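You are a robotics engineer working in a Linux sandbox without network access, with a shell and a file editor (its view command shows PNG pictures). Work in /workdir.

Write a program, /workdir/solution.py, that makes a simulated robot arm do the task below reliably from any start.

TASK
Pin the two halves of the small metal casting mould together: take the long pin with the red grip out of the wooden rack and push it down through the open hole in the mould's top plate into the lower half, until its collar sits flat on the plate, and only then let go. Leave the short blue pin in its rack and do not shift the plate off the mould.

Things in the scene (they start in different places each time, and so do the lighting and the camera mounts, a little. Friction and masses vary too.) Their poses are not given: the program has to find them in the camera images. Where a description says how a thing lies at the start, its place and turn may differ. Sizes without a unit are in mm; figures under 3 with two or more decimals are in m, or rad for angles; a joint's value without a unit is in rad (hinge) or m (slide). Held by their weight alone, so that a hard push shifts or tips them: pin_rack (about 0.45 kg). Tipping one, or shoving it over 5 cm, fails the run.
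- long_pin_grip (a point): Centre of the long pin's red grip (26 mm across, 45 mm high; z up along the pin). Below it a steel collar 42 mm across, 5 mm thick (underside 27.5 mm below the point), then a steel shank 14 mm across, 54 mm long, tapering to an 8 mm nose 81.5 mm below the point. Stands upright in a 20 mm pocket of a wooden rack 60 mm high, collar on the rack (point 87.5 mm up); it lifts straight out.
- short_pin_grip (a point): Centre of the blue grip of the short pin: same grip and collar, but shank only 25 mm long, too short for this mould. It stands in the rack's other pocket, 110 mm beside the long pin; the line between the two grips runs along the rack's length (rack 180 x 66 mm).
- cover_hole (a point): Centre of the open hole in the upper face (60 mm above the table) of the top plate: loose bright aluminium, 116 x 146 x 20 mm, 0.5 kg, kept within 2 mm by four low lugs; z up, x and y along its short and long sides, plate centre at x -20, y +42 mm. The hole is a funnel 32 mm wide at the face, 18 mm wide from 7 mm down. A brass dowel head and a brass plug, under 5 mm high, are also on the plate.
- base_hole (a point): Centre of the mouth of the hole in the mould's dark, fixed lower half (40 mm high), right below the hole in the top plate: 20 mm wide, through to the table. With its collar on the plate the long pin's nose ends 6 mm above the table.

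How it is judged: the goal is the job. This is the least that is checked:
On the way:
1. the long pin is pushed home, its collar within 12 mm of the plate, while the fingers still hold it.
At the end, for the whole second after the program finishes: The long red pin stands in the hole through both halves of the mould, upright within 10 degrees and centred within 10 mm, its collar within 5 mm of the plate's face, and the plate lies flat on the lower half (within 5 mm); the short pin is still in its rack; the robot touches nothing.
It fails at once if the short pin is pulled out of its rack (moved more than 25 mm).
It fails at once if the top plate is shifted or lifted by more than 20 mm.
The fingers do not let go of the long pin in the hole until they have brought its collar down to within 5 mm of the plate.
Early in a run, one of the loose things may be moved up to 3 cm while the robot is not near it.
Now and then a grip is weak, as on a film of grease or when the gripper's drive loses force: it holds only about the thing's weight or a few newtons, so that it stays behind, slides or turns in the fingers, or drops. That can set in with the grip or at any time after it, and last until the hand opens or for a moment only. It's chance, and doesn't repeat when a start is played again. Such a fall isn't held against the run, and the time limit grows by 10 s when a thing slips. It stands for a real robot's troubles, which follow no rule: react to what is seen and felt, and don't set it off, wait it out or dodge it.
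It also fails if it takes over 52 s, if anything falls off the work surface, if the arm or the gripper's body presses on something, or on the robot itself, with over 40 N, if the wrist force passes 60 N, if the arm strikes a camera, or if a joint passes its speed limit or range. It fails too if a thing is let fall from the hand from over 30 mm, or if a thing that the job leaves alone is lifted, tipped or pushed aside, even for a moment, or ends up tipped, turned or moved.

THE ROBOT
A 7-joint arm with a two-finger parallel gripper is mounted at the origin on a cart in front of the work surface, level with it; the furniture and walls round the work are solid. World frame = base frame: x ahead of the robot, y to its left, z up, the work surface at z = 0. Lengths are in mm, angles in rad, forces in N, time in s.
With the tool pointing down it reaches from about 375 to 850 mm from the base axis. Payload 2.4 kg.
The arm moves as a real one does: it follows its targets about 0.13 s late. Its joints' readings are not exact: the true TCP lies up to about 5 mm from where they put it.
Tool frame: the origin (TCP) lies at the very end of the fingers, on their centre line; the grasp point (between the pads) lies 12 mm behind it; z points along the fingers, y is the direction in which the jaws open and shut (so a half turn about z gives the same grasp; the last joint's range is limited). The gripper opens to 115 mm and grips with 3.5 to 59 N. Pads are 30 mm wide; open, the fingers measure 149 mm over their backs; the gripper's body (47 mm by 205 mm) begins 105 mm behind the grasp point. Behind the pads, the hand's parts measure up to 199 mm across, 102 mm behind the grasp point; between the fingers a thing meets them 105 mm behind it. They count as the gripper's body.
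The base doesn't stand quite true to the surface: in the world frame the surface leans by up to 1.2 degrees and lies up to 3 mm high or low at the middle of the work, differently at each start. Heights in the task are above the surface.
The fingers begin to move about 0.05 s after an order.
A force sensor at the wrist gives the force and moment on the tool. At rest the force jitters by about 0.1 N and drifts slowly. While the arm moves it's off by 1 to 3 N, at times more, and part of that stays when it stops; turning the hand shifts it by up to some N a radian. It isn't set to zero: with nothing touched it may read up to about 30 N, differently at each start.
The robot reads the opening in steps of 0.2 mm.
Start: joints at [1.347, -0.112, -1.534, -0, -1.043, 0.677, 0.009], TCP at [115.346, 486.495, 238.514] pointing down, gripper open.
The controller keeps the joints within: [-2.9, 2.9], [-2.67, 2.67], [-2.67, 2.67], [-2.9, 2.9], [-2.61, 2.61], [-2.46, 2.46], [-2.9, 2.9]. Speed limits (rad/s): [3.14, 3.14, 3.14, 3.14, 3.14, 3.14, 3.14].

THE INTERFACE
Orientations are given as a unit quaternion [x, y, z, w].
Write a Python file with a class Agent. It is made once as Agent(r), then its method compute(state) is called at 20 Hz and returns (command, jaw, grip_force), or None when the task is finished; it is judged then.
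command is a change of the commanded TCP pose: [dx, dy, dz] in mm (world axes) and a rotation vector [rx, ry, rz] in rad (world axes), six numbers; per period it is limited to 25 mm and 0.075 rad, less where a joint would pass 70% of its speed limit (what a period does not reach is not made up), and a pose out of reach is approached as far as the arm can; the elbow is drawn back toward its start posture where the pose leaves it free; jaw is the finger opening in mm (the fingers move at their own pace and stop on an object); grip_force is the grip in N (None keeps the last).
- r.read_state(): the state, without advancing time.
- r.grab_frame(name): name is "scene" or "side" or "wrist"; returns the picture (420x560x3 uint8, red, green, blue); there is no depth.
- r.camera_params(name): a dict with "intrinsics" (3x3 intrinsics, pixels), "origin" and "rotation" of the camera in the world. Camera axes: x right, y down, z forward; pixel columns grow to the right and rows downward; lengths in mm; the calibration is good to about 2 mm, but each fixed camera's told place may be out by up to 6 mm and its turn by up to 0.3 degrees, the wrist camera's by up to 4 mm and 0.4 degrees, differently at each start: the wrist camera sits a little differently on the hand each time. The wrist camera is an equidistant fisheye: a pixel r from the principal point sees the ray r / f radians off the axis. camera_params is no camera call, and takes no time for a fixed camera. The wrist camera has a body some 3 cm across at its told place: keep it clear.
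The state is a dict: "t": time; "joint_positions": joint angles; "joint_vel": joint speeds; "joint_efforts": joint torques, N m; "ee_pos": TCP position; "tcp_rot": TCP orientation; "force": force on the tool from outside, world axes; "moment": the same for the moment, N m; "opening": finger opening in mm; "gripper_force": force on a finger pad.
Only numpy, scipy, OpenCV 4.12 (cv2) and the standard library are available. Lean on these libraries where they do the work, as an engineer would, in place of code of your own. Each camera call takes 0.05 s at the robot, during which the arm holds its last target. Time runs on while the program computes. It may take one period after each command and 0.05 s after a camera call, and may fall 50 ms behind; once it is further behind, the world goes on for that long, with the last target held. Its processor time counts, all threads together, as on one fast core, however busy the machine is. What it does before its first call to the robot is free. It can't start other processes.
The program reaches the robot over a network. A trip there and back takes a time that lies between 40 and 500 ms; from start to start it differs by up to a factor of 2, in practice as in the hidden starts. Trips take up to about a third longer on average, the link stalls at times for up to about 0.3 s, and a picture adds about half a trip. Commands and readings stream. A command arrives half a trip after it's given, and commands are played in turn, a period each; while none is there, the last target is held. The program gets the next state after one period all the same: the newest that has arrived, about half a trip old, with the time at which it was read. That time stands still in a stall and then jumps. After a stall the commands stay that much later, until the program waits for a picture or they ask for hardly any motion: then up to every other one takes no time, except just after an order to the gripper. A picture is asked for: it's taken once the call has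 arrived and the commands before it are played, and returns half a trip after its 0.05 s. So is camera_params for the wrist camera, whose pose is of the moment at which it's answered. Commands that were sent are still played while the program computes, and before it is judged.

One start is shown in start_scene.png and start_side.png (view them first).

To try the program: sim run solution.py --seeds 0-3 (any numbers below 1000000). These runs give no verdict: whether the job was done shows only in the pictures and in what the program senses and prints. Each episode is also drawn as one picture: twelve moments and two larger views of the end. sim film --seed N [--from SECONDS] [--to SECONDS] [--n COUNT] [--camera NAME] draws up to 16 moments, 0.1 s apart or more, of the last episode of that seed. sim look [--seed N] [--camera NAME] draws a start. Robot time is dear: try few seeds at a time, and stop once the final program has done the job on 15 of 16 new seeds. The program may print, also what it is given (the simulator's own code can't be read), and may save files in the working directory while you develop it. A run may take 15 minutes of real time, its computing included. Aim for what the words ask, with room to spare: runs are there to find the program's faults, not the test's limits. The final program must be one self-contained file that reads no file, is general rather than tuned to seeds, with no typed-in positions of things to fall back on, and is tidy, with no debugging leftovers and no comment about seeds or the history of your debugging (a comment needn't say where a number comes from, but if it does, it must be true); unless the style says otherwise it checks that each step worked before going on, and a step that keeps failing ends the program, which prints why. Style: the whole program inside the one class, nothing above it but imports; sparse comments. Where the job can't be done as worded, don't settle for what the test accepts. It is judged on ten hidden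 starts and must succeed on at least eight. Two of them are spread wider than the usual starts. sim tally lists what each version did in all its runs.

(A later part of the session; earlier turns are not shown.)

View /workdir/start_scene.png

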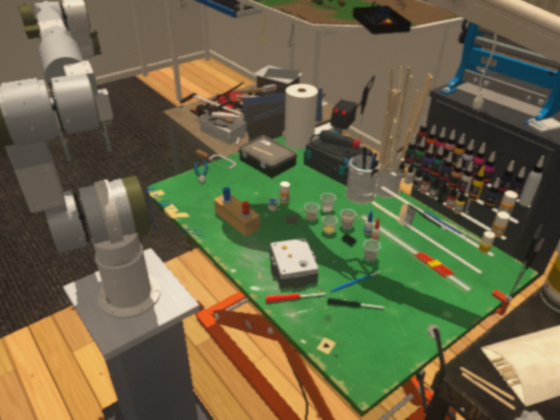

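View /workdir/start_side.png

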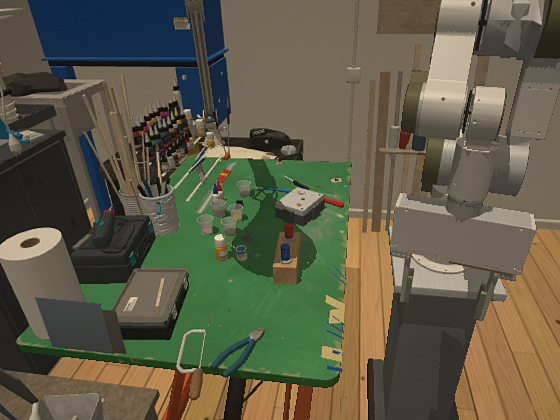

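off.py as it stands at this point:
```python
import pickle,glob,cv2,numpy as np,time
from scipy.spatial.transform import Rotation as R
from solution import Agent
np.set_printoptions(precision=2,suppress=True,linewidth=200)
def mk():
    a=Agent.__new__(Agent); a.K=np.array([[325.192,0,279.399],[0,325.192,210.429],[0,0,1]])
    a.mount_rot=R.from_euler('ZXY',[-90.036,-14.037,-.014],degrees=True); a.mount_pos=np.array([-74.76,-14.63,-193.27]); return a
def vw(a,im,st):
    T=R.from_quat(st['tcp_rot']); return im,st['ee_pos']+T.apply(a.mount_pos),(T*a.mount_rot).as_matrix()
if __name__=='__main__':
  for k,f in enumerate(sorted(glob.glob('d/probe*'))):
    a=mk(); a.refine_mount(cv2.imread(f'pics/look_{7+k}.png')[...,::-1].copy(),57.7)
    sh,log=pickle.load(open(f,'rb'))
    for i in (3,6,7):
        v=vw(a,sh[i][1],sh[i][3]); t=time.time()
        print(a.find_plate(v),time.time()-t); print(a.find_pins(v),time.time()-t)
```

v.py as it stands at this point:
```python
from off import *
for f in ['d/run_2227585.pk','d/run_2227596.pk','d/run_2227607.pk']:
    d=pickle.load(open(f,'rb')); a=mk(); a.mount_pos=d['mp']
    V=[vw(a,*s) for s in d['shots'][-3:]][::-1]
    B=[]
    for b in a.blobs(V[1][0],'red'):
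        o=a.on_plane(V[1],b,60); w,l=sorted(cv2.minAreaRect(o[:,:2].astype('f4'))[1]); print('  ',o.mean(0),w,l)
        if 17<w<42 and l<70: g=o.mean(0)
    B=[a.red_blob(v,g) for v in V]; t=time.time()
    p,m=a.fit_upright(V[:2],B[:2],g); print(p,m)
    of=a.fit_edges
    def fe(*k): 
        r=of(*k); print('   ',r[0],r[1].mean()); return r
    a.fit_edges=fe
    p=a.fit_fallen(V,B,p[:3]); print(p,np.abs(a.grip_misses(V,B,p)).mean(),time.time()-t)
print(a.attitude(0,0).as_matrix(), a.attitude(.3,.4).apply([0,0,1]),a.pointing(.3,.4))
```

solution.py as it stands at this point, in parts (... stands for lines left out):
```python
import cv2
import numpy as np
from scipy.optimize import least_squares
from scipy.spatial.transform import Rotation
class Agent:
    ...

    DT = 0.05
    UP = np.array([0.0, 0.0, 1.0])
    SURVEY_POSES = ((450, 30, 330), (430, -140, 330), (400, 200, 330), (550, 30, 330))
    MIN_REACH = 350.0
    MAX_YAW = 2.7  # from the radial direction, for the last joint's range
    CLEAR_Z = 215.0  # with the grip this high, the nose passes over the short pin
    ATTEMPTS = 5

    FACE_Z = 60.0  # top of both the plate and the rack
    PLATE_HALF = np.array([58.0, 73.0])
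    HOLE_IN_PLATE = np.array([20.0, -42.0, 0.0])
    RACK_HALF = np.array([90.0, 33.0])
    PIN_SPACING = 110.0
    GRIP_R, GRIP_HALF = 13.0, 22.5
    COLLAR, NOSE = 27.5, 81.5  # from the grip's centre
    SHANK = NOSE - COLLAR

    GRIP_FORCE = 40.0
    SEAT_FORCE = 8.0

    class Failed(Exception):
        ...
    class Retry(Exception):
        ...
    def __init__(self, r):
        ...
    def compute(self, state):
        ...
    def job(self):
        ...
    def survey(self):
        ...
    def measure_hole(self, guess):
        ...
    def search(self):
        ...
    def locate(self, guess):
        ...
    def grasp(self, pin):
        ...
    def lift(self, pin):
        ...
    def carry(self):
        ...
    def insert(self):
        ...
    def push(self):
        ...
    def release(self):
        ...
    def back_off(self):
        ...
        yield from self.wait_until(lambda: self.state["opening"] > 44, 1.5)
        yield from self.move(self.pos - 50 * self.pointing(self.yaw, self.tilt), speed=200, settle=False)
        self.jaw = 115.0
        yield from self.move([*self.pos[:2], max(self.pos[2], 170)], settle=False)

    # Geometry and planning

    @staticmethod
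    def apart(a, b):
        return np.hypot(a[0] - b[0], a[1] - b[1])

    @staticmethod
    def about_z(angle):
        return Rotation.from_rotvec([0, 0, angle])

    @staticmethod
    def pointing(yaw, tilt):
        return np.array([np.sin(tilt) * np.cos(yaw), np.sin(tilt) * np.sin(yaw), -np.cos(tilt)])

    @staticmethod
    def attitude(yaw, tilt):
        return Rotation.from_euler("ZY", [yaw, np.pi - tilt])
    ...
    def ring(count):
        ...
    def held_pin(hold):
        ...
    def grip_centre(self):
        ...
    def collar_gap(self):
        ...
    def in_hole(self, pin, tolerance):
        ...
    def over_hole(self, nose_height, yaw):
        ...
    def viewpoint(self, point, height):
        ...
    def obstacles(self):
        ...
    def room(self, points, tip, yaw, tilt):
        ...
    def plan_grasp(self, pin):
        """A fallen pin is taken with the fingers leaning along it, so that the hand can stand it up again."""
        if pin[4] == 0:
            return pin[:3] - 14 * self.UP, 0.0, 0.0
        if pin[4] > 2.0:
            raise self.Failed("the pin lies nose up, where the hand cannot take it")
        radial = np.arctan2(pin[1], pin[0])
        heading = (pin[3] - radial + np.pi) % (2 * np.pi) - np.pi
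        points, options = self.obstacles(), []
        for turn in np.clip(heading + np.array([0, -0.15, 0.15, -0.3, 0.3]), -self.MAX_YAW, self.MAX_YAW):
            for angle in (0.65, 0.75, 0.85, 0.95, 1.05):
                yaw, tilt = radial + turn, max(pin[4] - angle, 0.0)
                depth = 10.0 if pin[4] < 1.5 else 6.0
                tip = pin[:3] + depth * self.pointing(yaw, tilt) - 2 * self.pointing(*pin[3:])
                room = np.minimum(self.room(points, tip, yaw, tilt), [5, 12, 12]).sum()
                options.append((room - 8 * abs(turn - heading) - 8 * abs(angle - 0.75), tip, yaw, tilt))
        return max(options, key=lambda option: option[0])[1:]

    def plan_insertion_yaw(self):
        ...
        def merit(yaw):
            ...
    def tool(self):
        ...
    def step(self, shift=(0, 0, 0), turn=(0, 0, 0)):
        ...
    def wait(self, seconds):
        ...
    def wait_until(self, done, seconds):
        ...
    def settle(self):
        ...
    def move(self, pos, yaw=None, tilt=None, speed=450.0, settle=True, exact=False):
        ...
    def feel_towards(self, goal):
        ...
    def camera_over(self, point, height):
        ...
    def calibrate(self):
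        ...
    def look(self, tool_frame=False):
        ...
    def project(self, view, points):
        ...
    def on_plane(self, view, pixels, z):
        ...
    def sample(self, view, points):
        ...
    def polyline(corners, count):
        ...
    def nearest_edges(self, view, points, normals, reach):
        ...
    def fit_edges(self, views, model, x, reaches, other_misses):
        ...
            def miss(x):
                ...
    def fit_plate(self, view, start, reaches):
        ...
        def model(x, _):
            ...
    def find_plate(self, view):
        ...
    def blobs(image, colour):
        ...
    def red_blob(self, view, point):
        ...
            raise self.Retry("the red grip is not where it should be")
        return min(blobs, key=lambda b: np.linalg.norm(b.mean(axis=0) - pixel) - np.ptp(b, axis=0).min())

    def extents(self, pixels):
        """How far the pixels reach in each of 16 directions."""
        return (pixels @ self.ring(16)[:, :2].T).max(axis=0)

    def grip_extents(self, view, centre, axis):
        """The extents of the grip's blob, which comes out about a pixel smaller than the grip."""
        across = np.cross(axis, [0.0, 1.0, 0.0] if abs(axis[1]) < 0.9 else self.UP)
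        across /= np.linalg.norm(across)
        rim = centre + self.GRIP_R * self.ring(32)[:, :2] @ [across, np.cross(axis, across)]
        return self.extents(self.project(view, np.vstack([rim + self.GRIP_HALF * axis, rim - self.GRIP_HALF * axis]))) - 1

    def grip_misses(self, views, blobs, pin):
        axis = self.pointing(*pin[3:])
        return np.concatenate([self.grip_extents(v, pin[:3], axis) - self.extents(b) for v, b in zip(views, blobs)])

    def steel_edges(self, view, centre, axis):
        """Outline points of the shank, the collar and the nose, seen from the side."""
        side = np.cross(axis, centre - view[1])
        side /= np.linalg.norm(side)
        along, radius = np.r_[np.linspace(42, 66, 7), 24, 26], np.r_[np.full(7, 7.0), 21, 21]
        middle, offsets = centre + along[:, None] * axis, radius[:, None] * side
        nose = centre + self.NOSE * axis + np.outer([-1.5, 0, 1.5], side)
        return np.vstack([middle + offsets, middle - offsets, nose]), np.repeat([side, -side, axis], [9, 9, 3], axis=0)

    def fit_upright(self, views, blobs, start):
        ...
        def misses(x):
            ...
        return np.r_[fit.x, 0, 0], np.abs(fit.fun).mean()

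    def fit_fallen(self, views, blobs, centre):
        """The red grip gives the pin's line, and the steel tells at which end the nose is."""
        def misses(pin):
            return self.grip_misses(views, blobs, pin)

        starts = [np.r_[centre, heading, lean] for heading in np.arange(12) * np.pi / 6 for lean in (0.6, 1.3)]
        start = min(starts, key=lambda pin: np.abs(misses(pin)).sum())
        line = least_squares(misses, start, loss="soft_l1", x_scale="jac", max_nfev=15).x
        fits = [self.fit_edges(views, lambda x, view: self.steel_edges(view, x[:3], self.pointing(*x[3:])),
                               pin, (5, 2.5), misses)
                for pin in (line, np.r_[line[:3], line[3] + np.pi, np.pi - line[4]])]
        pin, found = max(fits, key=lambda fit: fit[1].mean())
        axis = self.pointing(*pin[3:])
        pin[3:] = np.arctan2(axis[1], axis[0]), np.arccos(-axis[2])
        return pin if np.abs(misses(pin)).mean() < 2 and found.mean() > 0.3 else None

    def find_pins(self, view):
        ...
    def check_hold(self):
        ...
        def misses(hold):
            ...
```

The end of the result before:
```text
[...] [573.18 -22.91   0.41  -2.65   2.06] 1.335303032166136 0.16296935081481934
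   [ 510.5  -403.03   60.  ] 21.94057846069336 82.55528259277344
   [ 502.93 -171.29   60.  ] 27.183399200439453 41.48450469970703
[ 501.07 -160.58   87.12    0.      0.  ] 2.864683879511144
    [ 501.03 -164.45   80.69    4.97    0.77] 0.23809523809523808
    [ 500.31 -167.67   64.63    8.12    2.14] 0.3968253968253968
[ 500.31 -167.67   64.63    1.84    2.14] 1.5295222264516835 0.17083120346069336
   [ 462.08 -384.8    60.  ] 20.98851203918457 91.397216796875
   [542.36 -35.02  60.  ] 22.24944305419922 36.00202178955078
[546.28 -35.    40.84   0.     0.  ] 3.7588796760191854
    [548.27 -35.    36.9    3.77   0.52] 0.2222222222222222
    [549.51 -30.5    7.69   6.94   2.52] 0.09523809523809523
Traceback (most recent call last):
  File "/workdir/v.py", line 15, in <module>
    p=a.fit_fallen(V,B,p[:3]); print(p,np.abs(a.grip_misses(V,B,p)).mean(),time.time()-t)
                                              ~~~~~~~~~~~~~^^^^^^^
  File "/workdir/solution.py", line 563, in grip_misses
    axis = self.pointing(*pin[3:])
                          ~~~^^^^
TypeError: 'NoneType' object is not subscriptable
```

```bash
cd /workdir; python3 - <<'E'
s=open('solution.py').read()
a=s.index("        starts = [np.r_[centre, heading, lean]"); b=s.index("        axis = self.pointing(*pin[3:])\n        pin[3:]")
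s=s[:a]+'''        def model(pin, view):
            return self.steel_edges(view, pin[:3], self.pointing(*pin[3:]))

        starts = [np.r_[centre, heading] for heading in np.arange(6) * np.pi / 6]
        start = min(starts, key=lambda x: np.abs(misses(np.r_[x, np.pi / 2])).sum())
        level = least_squares(lambda x: misses(np.r_[x, np.pi / 2]), start, x_scale="jac", max_nfev=12).x
        fits = [self.fit_edges(views, model, np.r_[level[:3], level[3] + flip, lean], (6, 3), misses)
                for flip in (0, np.pi) for lean in (0.7, 1.25, 1.75)]
        pin, found = max(fits, key=lambda fit: fit[1].mean() - 0.3 * np.abs(misses(fit[0])).mean())
'''+s[b:]
open('solution.py','w').write(s)
E
cat > v.py <<'E'
from off import *
rows=[]
for f in ['d/run_2227585.pk','d/run_2227596.pk','d/run_2227607.pk']:
    d=pickle.load(open(f,'rb')); a=mk(); a.mount_pos=d['mp']
    V=[vw(a,*s) for s in d['shots'][-3:]][::-1]
    B=[]
    for b in a.blobs(V[1][0],'red'):
        o=a.on_plane(V[1],b,60); w,l=sorted(cv2.minAreaRect(o[:,:2].astype('f4'))[1])
        if 17<w<42 and l<70: g=o.mean(0)
    B=[a.red_blob(v,g) for v in V]; t=time.time()
    p,m=a.fit_upright(V[:2],B[:2],g); print(p,m)
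    of=a.fit_edges
    def fe(*k): 
        r=of(*k); print('   ',k[2],r[0],r[1].mean(),np.abs(a.grip_misses(V,B,r[0])).mean()); return r
    a.fit_edges=fe
    p=a.fit_fallen(V,B,p[:3]); print(p,time.time()-t)
    row=[]
    for v,b in zip(V,B):
        im=cv2.resize(v[0],None,fx=4,fy=4,interpolation=0)
        cv2.polylines(im,[(b*4+2).astype('i4')],True,(0,255,255))
        for q in a.project(v,a.steel_edges(v,p[:3],a.pointing(*p[3:]))[0]): cv2.circle(im,(q*4+2).astype(int),2,(0,0,255),-1)
        c=a.project(v,p[:3]+30*a.pointing(*p[3:]))*4
        row.append(cv2.getRectSubPix(im,(520,440),tuple(c)))
    rows.append(np.hstack(row))
cv2.imwrite('m.png',np.vstack(rows)[...,::-1])
print(a.attitude(0,0).as_matrix(), a.attitude(.3,.4).apply([0,0,1]),a.pointing(.3,.4))
E
python3 v.py
```

View /workdir/m.png

```text
[570.35 -30.35  57.89   0.     0.  ] 4.521255542154554
    [571.95 -24.23   8.85   0.43   0.7 ] [572.45 -25.03  22.04   0.46   0.79] 0.0 0.8734181283467608
    [571.95 -24.23   8.85   0.43   1.25] [572.45 -25.03  22.04   0.46   0.79] 0.0 0.8734206539123047
    [571.95 -24.23   8.85   0.43   1.75] [570.91 -24.77  11.34   0.48   1.59] 0.031746031746031744 1.3171824912028383
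    [571.95 -24.23   8.85   3.58   0.7 ] [573.6  -23.38  -3.09   3.56   0.77] 0.5555555555555556 1.4354819541726422
    [571.95 -24.23   8.85   3.58   1.25] [570.37 -25.64  13.41   3.6    1.75] 0.7936507936507936 1.3162363095857985
    [571.95 -24.23   8.85   3.58   1.75] [570.47 -25.57  12.67   3.6    1.74] 0.8571428571428571 1.2906883198683057
[570.47 -25.57  12.67  -2.68   1.74] 0.3866589069366455
[ 501.07 -160.58   87.12    0.      0.  ] 2.864683879511144
    [ 500.28 -168.98   60.68    1.92    0.7 ] [ 501.56 -165.39   63.4     1.93    0.55] 0.3492063492063492 2.035759611325886
    [ 500.28 -168.98   60.68    1.92    1.25] [ 501.06 -167.79   63.28    1.9     2.02] 0.6031746031746031 1.8203538106127695
    [ 500.28 -168.98   60.68    1.92    1.75] [ 499.92 -168.64   61.31    1.87    2.04] 0.5396825396825397 1.8017338396737967
    [ 500.28 -168.98   60.68    5.06    0.7 ] [ 502.22 -163.31   76.91    5.11    0.68] 0.23809523809523808 2.056923761365274
    [ 500.28 -168.98   60.68    5.06    1.25] [ 501.02 -164.59   80.17    5.      0.78] 0.19047619047619047 1.1331571284225468
    [ 500.28 -168.98   60.68    5.06    1.75] [ 499.57 -168.54   57.11    5.17    1.68] 0.07936507936507936 2.119757129848191
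[ 501.06 -167.79   63.28    1.9     2.02] 0.41902995109558105
[546.28 -35.    40.84   0.     0.  ] 3.7588796760191854
    [550.98 -28.67   3.19   0.73   0.7 ] [549.89 -31.99  26.29   0.83   0.79] 0.031746031746031744 0.9210776707012615
    [550.98 -28.67   3.19   0.73   1.25] [549.6  -31.27  25.95   0.74   0.76] 0.047619047619047616 1.0409664705296227
    [550.98 -28.67   3.19   0.73   1.75] [551.56 -29.42   1.63   0.62   1.6 ] 0.30158730158730157 1.7878035187696277
    [550.98 -28.67   3.19   3.88   0.7 ] [551.13 -31.12   9.16   3.98   0.53] 0.42857142857142855 1.3646375486701585
    [550.98 -28.67   3.19   3.88   1.25] [551.28 -28.21   1.75   3.94   1.89] 0.6507936507936508 1.436607735362908
    [550.98 -28.67   3.19   3.88   1.75] [548.8  -31.34   9.61   3.93   1.74] 0.7936507936507936 1.7349811804365824
[548.8  -31.34   9.61  -2.35   1.74] 0.41458725929260254
[[-1.  0.  0.]
 [ 0.  1.  0.]
 [-0.  0. -1.]] [ 0.37  0.12 -0.92] [ 0.37  0.12 -0.92]
```

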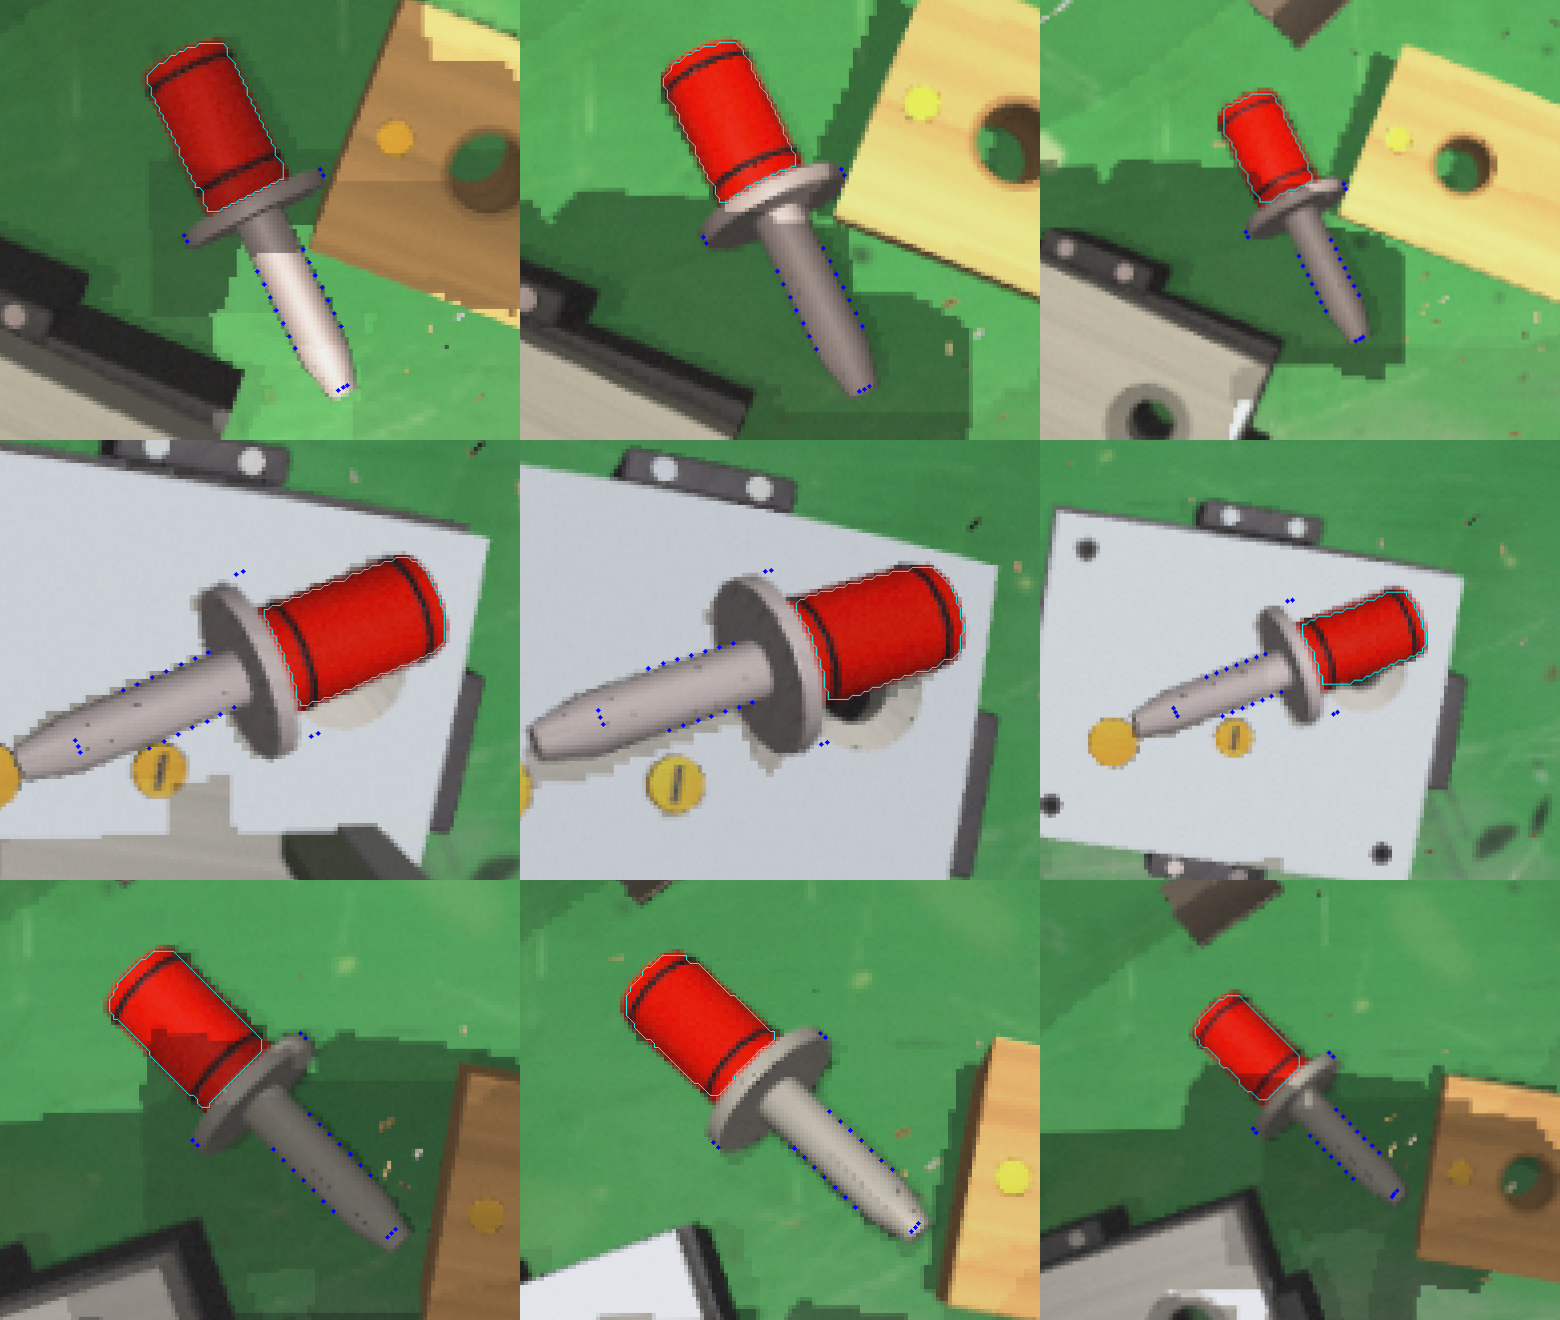

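```bash
cd /workdir; python3 - <<'E'
s=open('solution.py').read()
a=s.index("        across = np.cross(axis, [0.0, 1.0, 0.0]"); b=s.index("    def grip_misses")
s=s[:a]+'''        foot = centre + self.GRIP_HALF * axis
        side = self.sideways(view, foot, axis)
        frame = np.array([side, np.cross(axis, side)])
        rim = base = self.GRIP_R * self.ring(32)[:, :2]
        if (view[1] - foot) @ axis > 0:  # the collar hides the foot of the grip
            base = np.c_[rim[:, 0], np.sqrt(self.COLLAR_R ** 2 - rim[:, 0] ** 2)]
        outline = np.vstack([centre - self.GRIP_HALF * axis + rim @ frame, foot + base @ frame])
        return self.extents(self.project(view, outline)) - 1

'''+s[b:]
s=s.replace('''        side = np.cross(axis, centre - view[1])
        side /= np.linalg.norm(side)
''','''        side = self.sideways(view, centre, axis)
''').replace("np.r_[np.full(7, 7.0), 21, 21]","np.repeat([self.SHANK_R, self.COLLAR_R], [7, 2])")
s=s.replace("    def grip_extents(",'''    @staticmethod
    def sideways(view, point, axis):
        side = np.cross(axis, point - view[1]) + [0, 1e-6, 0]
        return side / np.linalg.norm(side)

    def grip_extents(''')
s=s.replace("    GRIP_R, GRIP_HALF = 13.0, 22.5\n","    GRIP_R, COLLAR_R, SHANK_R = 13.0, 21.0, 7.0\n    GRIP_HALF = 22.5\n")
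s=s.replace("(0.65, 0.75, 0.85, 0.95, 1.05)","(0.85, 0.95, 1.05, 1.15, 1.25)").replace("8 * abs(angle - 0.75)","8 * abs(angle - 1.07)").replace("else 6.0","else 7.0")
s=s.replace("if pin[4] > 2.0:","if pin[4] > 2.2:").replace("for lean in (0.7, 1.25, 1.75)","for lean in (0.9, 1.7)")
s=s.replace("ring(16)[:, :2].T","DIRECTIONS").replace("    ATTEMPTS = 5\n","    ATTEMPTS = 5\n    DIRECTIONS = np.array([np.cos(np.arange(16) * np.pi / 8), np.sin(np.arange(16) * np.pi / 8)])\n")
open('solution.py','w').write(s)
E
python3 v.py
```

View /workdir/m.png

```text
[570.42 -30.32  57.94   0.     0.  ] 4.528967469677681
    [571.95 -24.23   8.89   0.43   0.9 ] [572.38 -24.73  19.12   0.45   0.85] 0.047619047619047616 0.9194350293268451
    [571.95 -24.23   8.89   0.43   1.7 ] [575.49 -22.7    7.64   0.44   2.  ] 0.031746031746031744 1.2117430628708303
    [571.95 -24.23   8.89   3.58   0.9 ] [570.77 -25.53  11.8    3.56   0.96] 0.5714285714285714 1.2868317997944516
    [571.95 -24.23   8.89   3.58   1.7 ] [569.85 -25.92  14.71   3.61   1.79] 0.873015873015873 0.5531477078884312
[569.85 -25.92  14.71  -2.67   1.79] 0.24495434761047363
[ 501.03 -160.53   87.21    0.      0.  ] 2.8673417400509487
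    [ 499.82 -166.43   64.54    1.93    0.9 ] [ 500.93 -164.11   63.85    1.91    0.78] 0.36507936507936506 2.4607437232942293
    [ 499.82 -166.43   64.54    1.93    1.7 ] [ 499.19 -160.67   76.08    1.91    1.8 ] 0.8412698412698413 0.5224914020637926
    [ 499.82 -166.43   64.54    5.07    0.9 ] [ 501.53 -164.48   79.34    5.06    0.78] 0.23809523809523808 1.3388593875734855
    [ 499.82 -166.43   64.54    5.07    1.7 ] [ 500.36 -167.8    58.21    5.08    1.66] 0.1111111111111111 2.175835931439766
[ 499.19 -160.67   76.08    1.91    1.8 ] 0.24812912940979004
[546.15 -35.12  41.31   0.     0.  ] 3.7714736652342387
    [550.98 -28.66   3.17   0.73   0.9 ] [549.61 -31.2   25.42   0.74   0.77] 0.047619047619047616 1.039490186319123
    [550.98 -28.66   3.17   0.73   1.7 ] [550.86 -28.1   -5.3    0.59   1.7 ] 0.30158730158730157 1.795042394804317
    [550.98 -28.66   3.17   3.87   0.9 ] [547.49 -32.83  14.11   3.94   1.78] 0.8571428571428571 0.6045301877915057
    [550.98 -28.66   3.17   3.87   1.7 ] [547.54 -32.83  14.01   3.94   1.78] 0.8095238095238095 0.5897441661199583
[547.49 -32.83  14.11  -2.34   1.78] 0.24648094177246094
[[-1.  0.  0.]
 [ 0.  1.  0.]
 [-0.  0. -1.]] [ 0.37  0.12 -0.92] [ 0.37  0.12 -0.92]
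```

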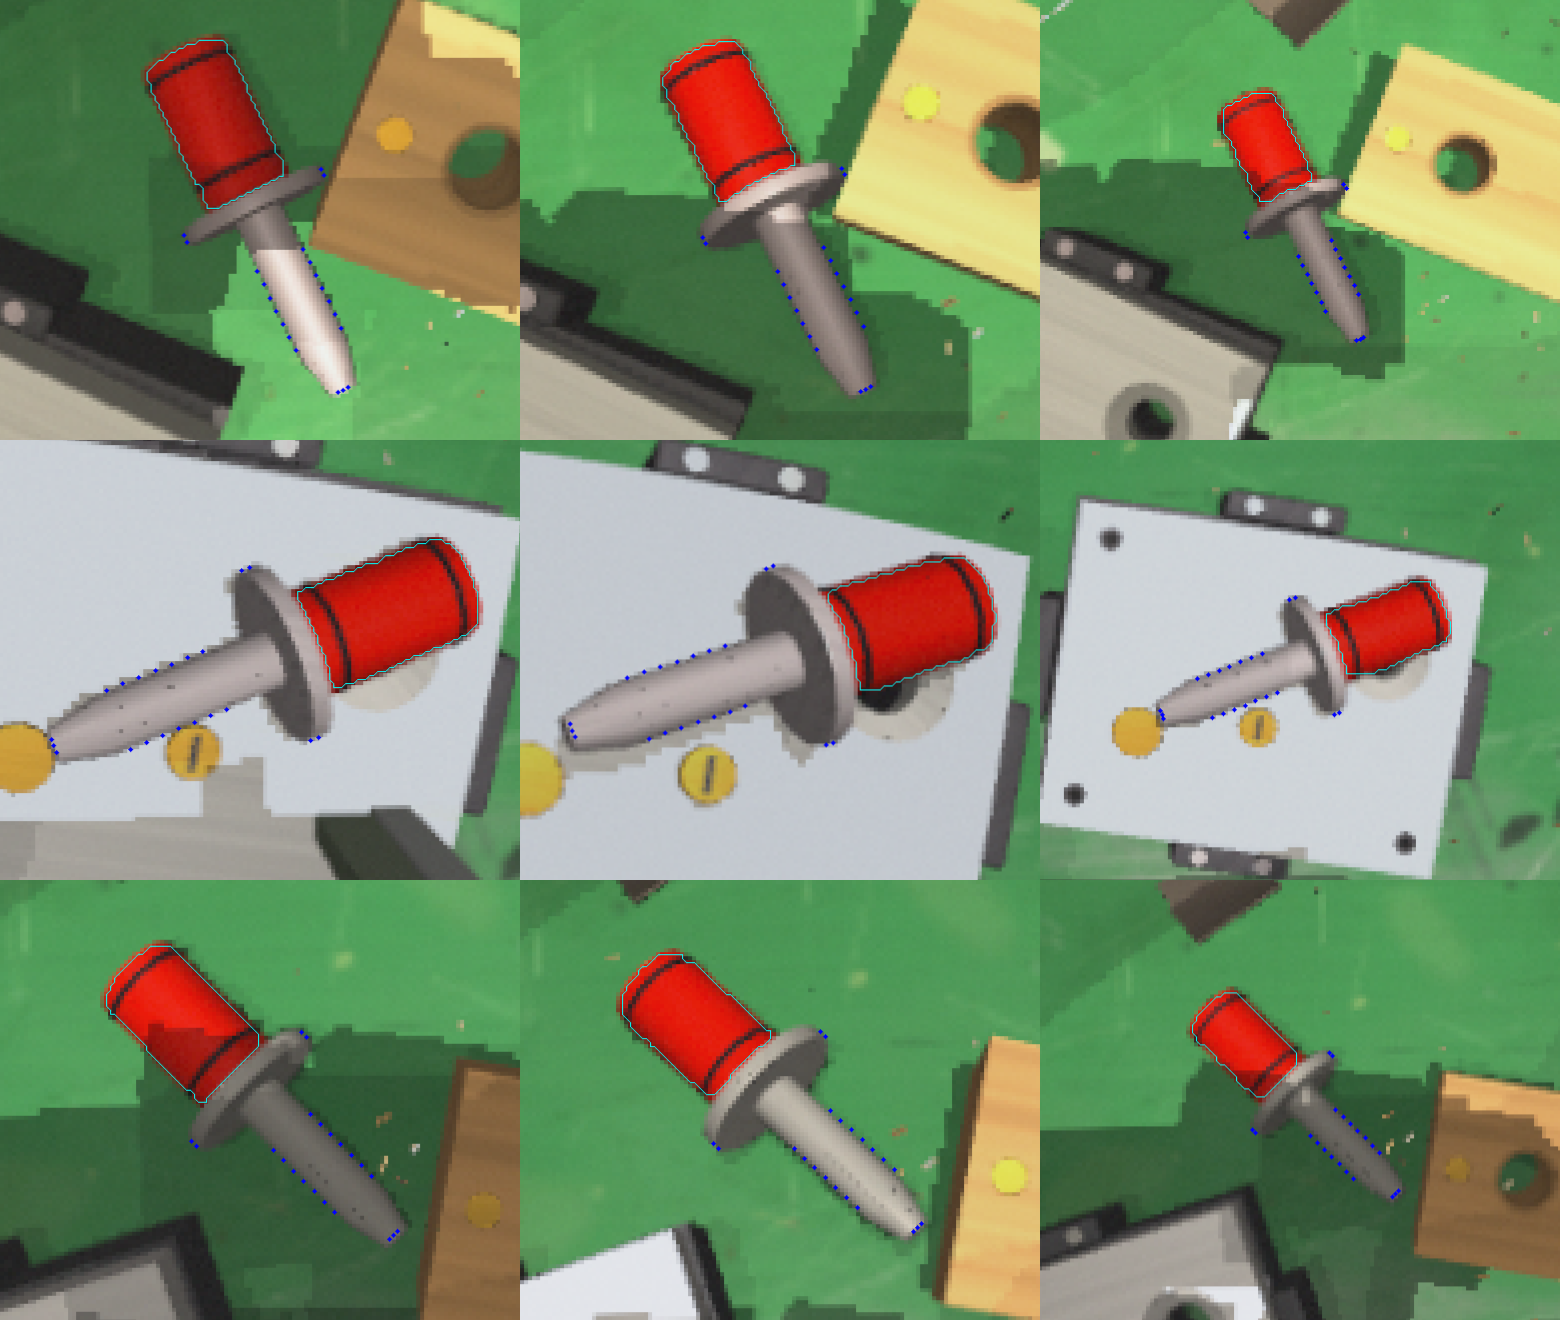

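```bash
cd /workdir; cat >> wrap.txt <<'E'
    def measure_hole(s,g):
        yield from Base.measure_hole(s,g); print('%.1f hole'%s.state['t'],s.hole,s.plate[3].round(2))
    def locate(s,g):
        p=yield from Base.locate(s,g); print('%.1f pin'%s.state['t'],p,'guess',g); return p
    def check_hold(s):
        m=Base.check_hold(s); print('%.1f hold'%s.state['t'],s.hold,'moved %.1f gap %.1f open %.1f gf %.0f'%(m,s.collar_gap(),s.state['opening'],s.state['gripper_force']),'yaw/tilt %.2f %.2f'%(s.yaw,s.tilt), s.bias if s.collar_gap()<12 and s.apart(s.pos,s.hole)>30 else ''); return m
    def push(s):
        n=len(s.log); z=s.state['force']; f=yield from Base.push(s)
        F=np.array([l[0]['force']-z for l in s.log[n:]]); print('   push side max %.1f, z max %.1f, before seat %.1f'%(np.hypot(F[:,0],F[:,1]).max(),F[:,2].max(),F[:-10,2].max() if len(F)>10 else -1)); return f
    def in_hole(s,p,t):
        if t<10: print('   end',p[:3]-s.hole)
        return Base.in_hole(s,p,t)
E
cat solution.py wrap.txt > dev.py; sim run dev.py --seeds 8-11
```

```text
seed 8: ran (22.4 s, 0.09 s of it while the program computed)
  peaks (forces smoothed over 0.04 s; joint_speed as a share of its limit): {'wrist_N': 21.12, 'joint_speed': 0.37}
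  printed:
    4.7 hole [ 493.63 -229.5    61.41] -0.11
    8.0 pin [420.97 232.17  85.29   0.     0.  ] guess [422.58 229.89  87.48]
    10.3 hold [  0.73 -13.8    0.  ] moved 0.0 gap -3.6 open 25.2 gf 40 yaw/tilt 0.00 0.00 [-0.87 -0.99 -1.04  2.55  2.83  2.57]
    11.2 hold [  0.73 -13.8    0.  ] moved 0.0 gap 17.8 open 25.2 gf 40 yaw/tilt 0.00 0.00 
    14.6 hold [  0.73 -13.8    0.  ] moved 0.0 gap 84.6 open 25.2 gf 40 yaw/tilt 0.00 0.00 
       push side max 3.0, z max 15.0, before seat 1.2
    19.0 hold [  0.73 -13.8    0.  ] moved 0.0 gap -3.5 open 25.2 gf 40 yaw/tilt 0.00 0.00 
       end [ 2.17 -1.01 27.31]
    The long pin is home.
    d/run_2230715.pk
seed 9: ran (52.14 s, 0.97 s of it while the program computed)
  peaks (forces smoothed over 0.04 s; joint_speed as a share of its limit): {'wrist_N': 21.39, 'joint_speed': 0.35}
  printed:
    4.2 hole [518.25 133.62  59.14] 0.38
    7.3 pin [ 563.14 -221.31   87.1     0.      0.  ] guess [ 568.04 -223.28   87.42]
    9.4 hold [  1.3 -13.9   0. ] moved 0.0 gap 0.4 open 25.2 gf 40 yaw/tilt 0.00 0.00 [-0.23  0.25 -0.3   2.99  3.83  2.68]
    10.2 hold [  1.3 -13.9   0. ] moved 0.0 gap 21.3 open 25.2 gf 40 yaw/tilt 0.00 0.00 
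    12.8 hold [  1.54 -13.89  -0.02] moved 1.6 gap 83.9 open 25.2 gf 40 yaw/tilt 0.00 0.00 
       push side max 3.6, z max 17.3, before seat 1.1
    16.6 hold [  1.76 -14.25  -0.06] moved 3.7 gap -1.3 open 25.2 gf 40 yaw/tilt 0.00 0.02 
    18.5 s: the pin does not stand in the hole
    23.6 s: the red thing in view does not look like the pin
    32.4 s: the red thing in view does not look like the pin
    41.2 s: the red thing in view does not look like the pin
    50.0 s: the red thing in view does not look like the pin
    Giving up: the pin is not home after 5 attempts
    d/run_2231111.pk
seed 10: ran (20.32 s, 0.09 s of it while the program computed)
  peaks (forces smoothed over 0.04 s; joint_speed as a share of its limit): {'wrist_N': 16.33, 'joint_speed': 0.36}
  printed:
    4.3 hole [ 592.42 -269.5    60.61] 0.31
    7.2 pin [423.26  59.98  88.39   0.     0.  ] guess [423.42  60.6   87.51]
    9.2 hold [  0.94 -14.35   0.  ] moved 0.0 gap 0.3 open 25.2 gf 40 yaw/tilt 0.00 0.00 [-1.46 -1.26 -1.01  3.07  3.46  3.11]
    10.0 hold [  0.94 -14.35   0.  ] moved 0.0 gap 21.5 open 25.2 gf 40 yaw/tilt 0.00 0.00 
    12.7 hold [  0.94 -14.35   0.  ] moved 0.0 gap 83.3 open 25.2 gf 40 yaw/tilt 0.00 0.00 
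       push side max 3.0, z max 15.1, before seat 1.2
    17.1 hold [  0.94 -14.35   0.  ] moved 0.0 gap -4.6 open 25.2 gf 40 yaw/tilt 0.00 0.00 
       end [ 1.41 -0.49 27.25]
    The long pin is home.
    d/run_2230700.pk
seed 11: ran (28.95 s, 0.1 s of it while the program computed)
  peaks (forces smoothed over 0.04 s; joint_speed as a share of its limit): {'wrist_N': 17.47, 'joint_speed': 0.36}
  printed:
    4.5 hole [ 448.27 -289.74   59.11] -0.33
    7.6 pin [493.87 152.86  82.14   0.     0.  ] guess [495.27 149.86  87.47]
    9.7 hold [  1.18 -14.12   0.  ] moved 0.0 gap -4.5 open 25.6 gf 8 yaw/tilt 0.00 0.00 [-0.58 -0.5  -1.    1.66  1.96  1.76]
    10.6 hold [ 1.07  5.48 -0.01] moved 19.6 gap -3.0 open 25.6 gf 8 yaw/tilt 0.00 0.00 [-0.58 -0.5  -1.    1.66  1.96  1.76]
    11.0 s: the pin slipped as it was lifted
    15.6 pin [492.9  152.69  82.39   0.     0.  ] guess [492.64 153.27  60.  ]
    17.8 hold [  1.13 -14.13   0.  ] moved 0.0 gap -4.2 open 25.2 gf 40 yaw/tilt 0.00 0.00 [-0.49 -0.57 -1.07  1.89  3.03  2.21]
    18.6 hold [  1.13 -14.13   0.  ] moved 0.0 gap 16.9 open 25.2 gf 40 yaw/tilt 0.00 0.00 
    21.6 hold [  1.13 -14.13   0.  ] moved 0.0 gap 83.9 open 25.2 gf 40 yaw/tilt 0.00 0.00 
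       push side max 2.3, z max 15.1, before seat 1.2
    25.7 hold [  1.13 -14.13   0.  ] moved 0.0 gap -1.7 open 25.2 gf 40 yaw/tilt 0.00 0.00 
       end [ 0.69 -0.37 27.38]
    The long pin is home.
    d/run_2230849.pk
seed 8 drawn, picture: /workdir/pics/film_14_8.png
seed 9 drawn, picture: /workdir/pics/film_14_9.png
seed 10 drawn, picture: /workdir/pics/film_14_10.png
seed 11 drawn, picture: /workdir/pics/film_14_11.png
4 run
```

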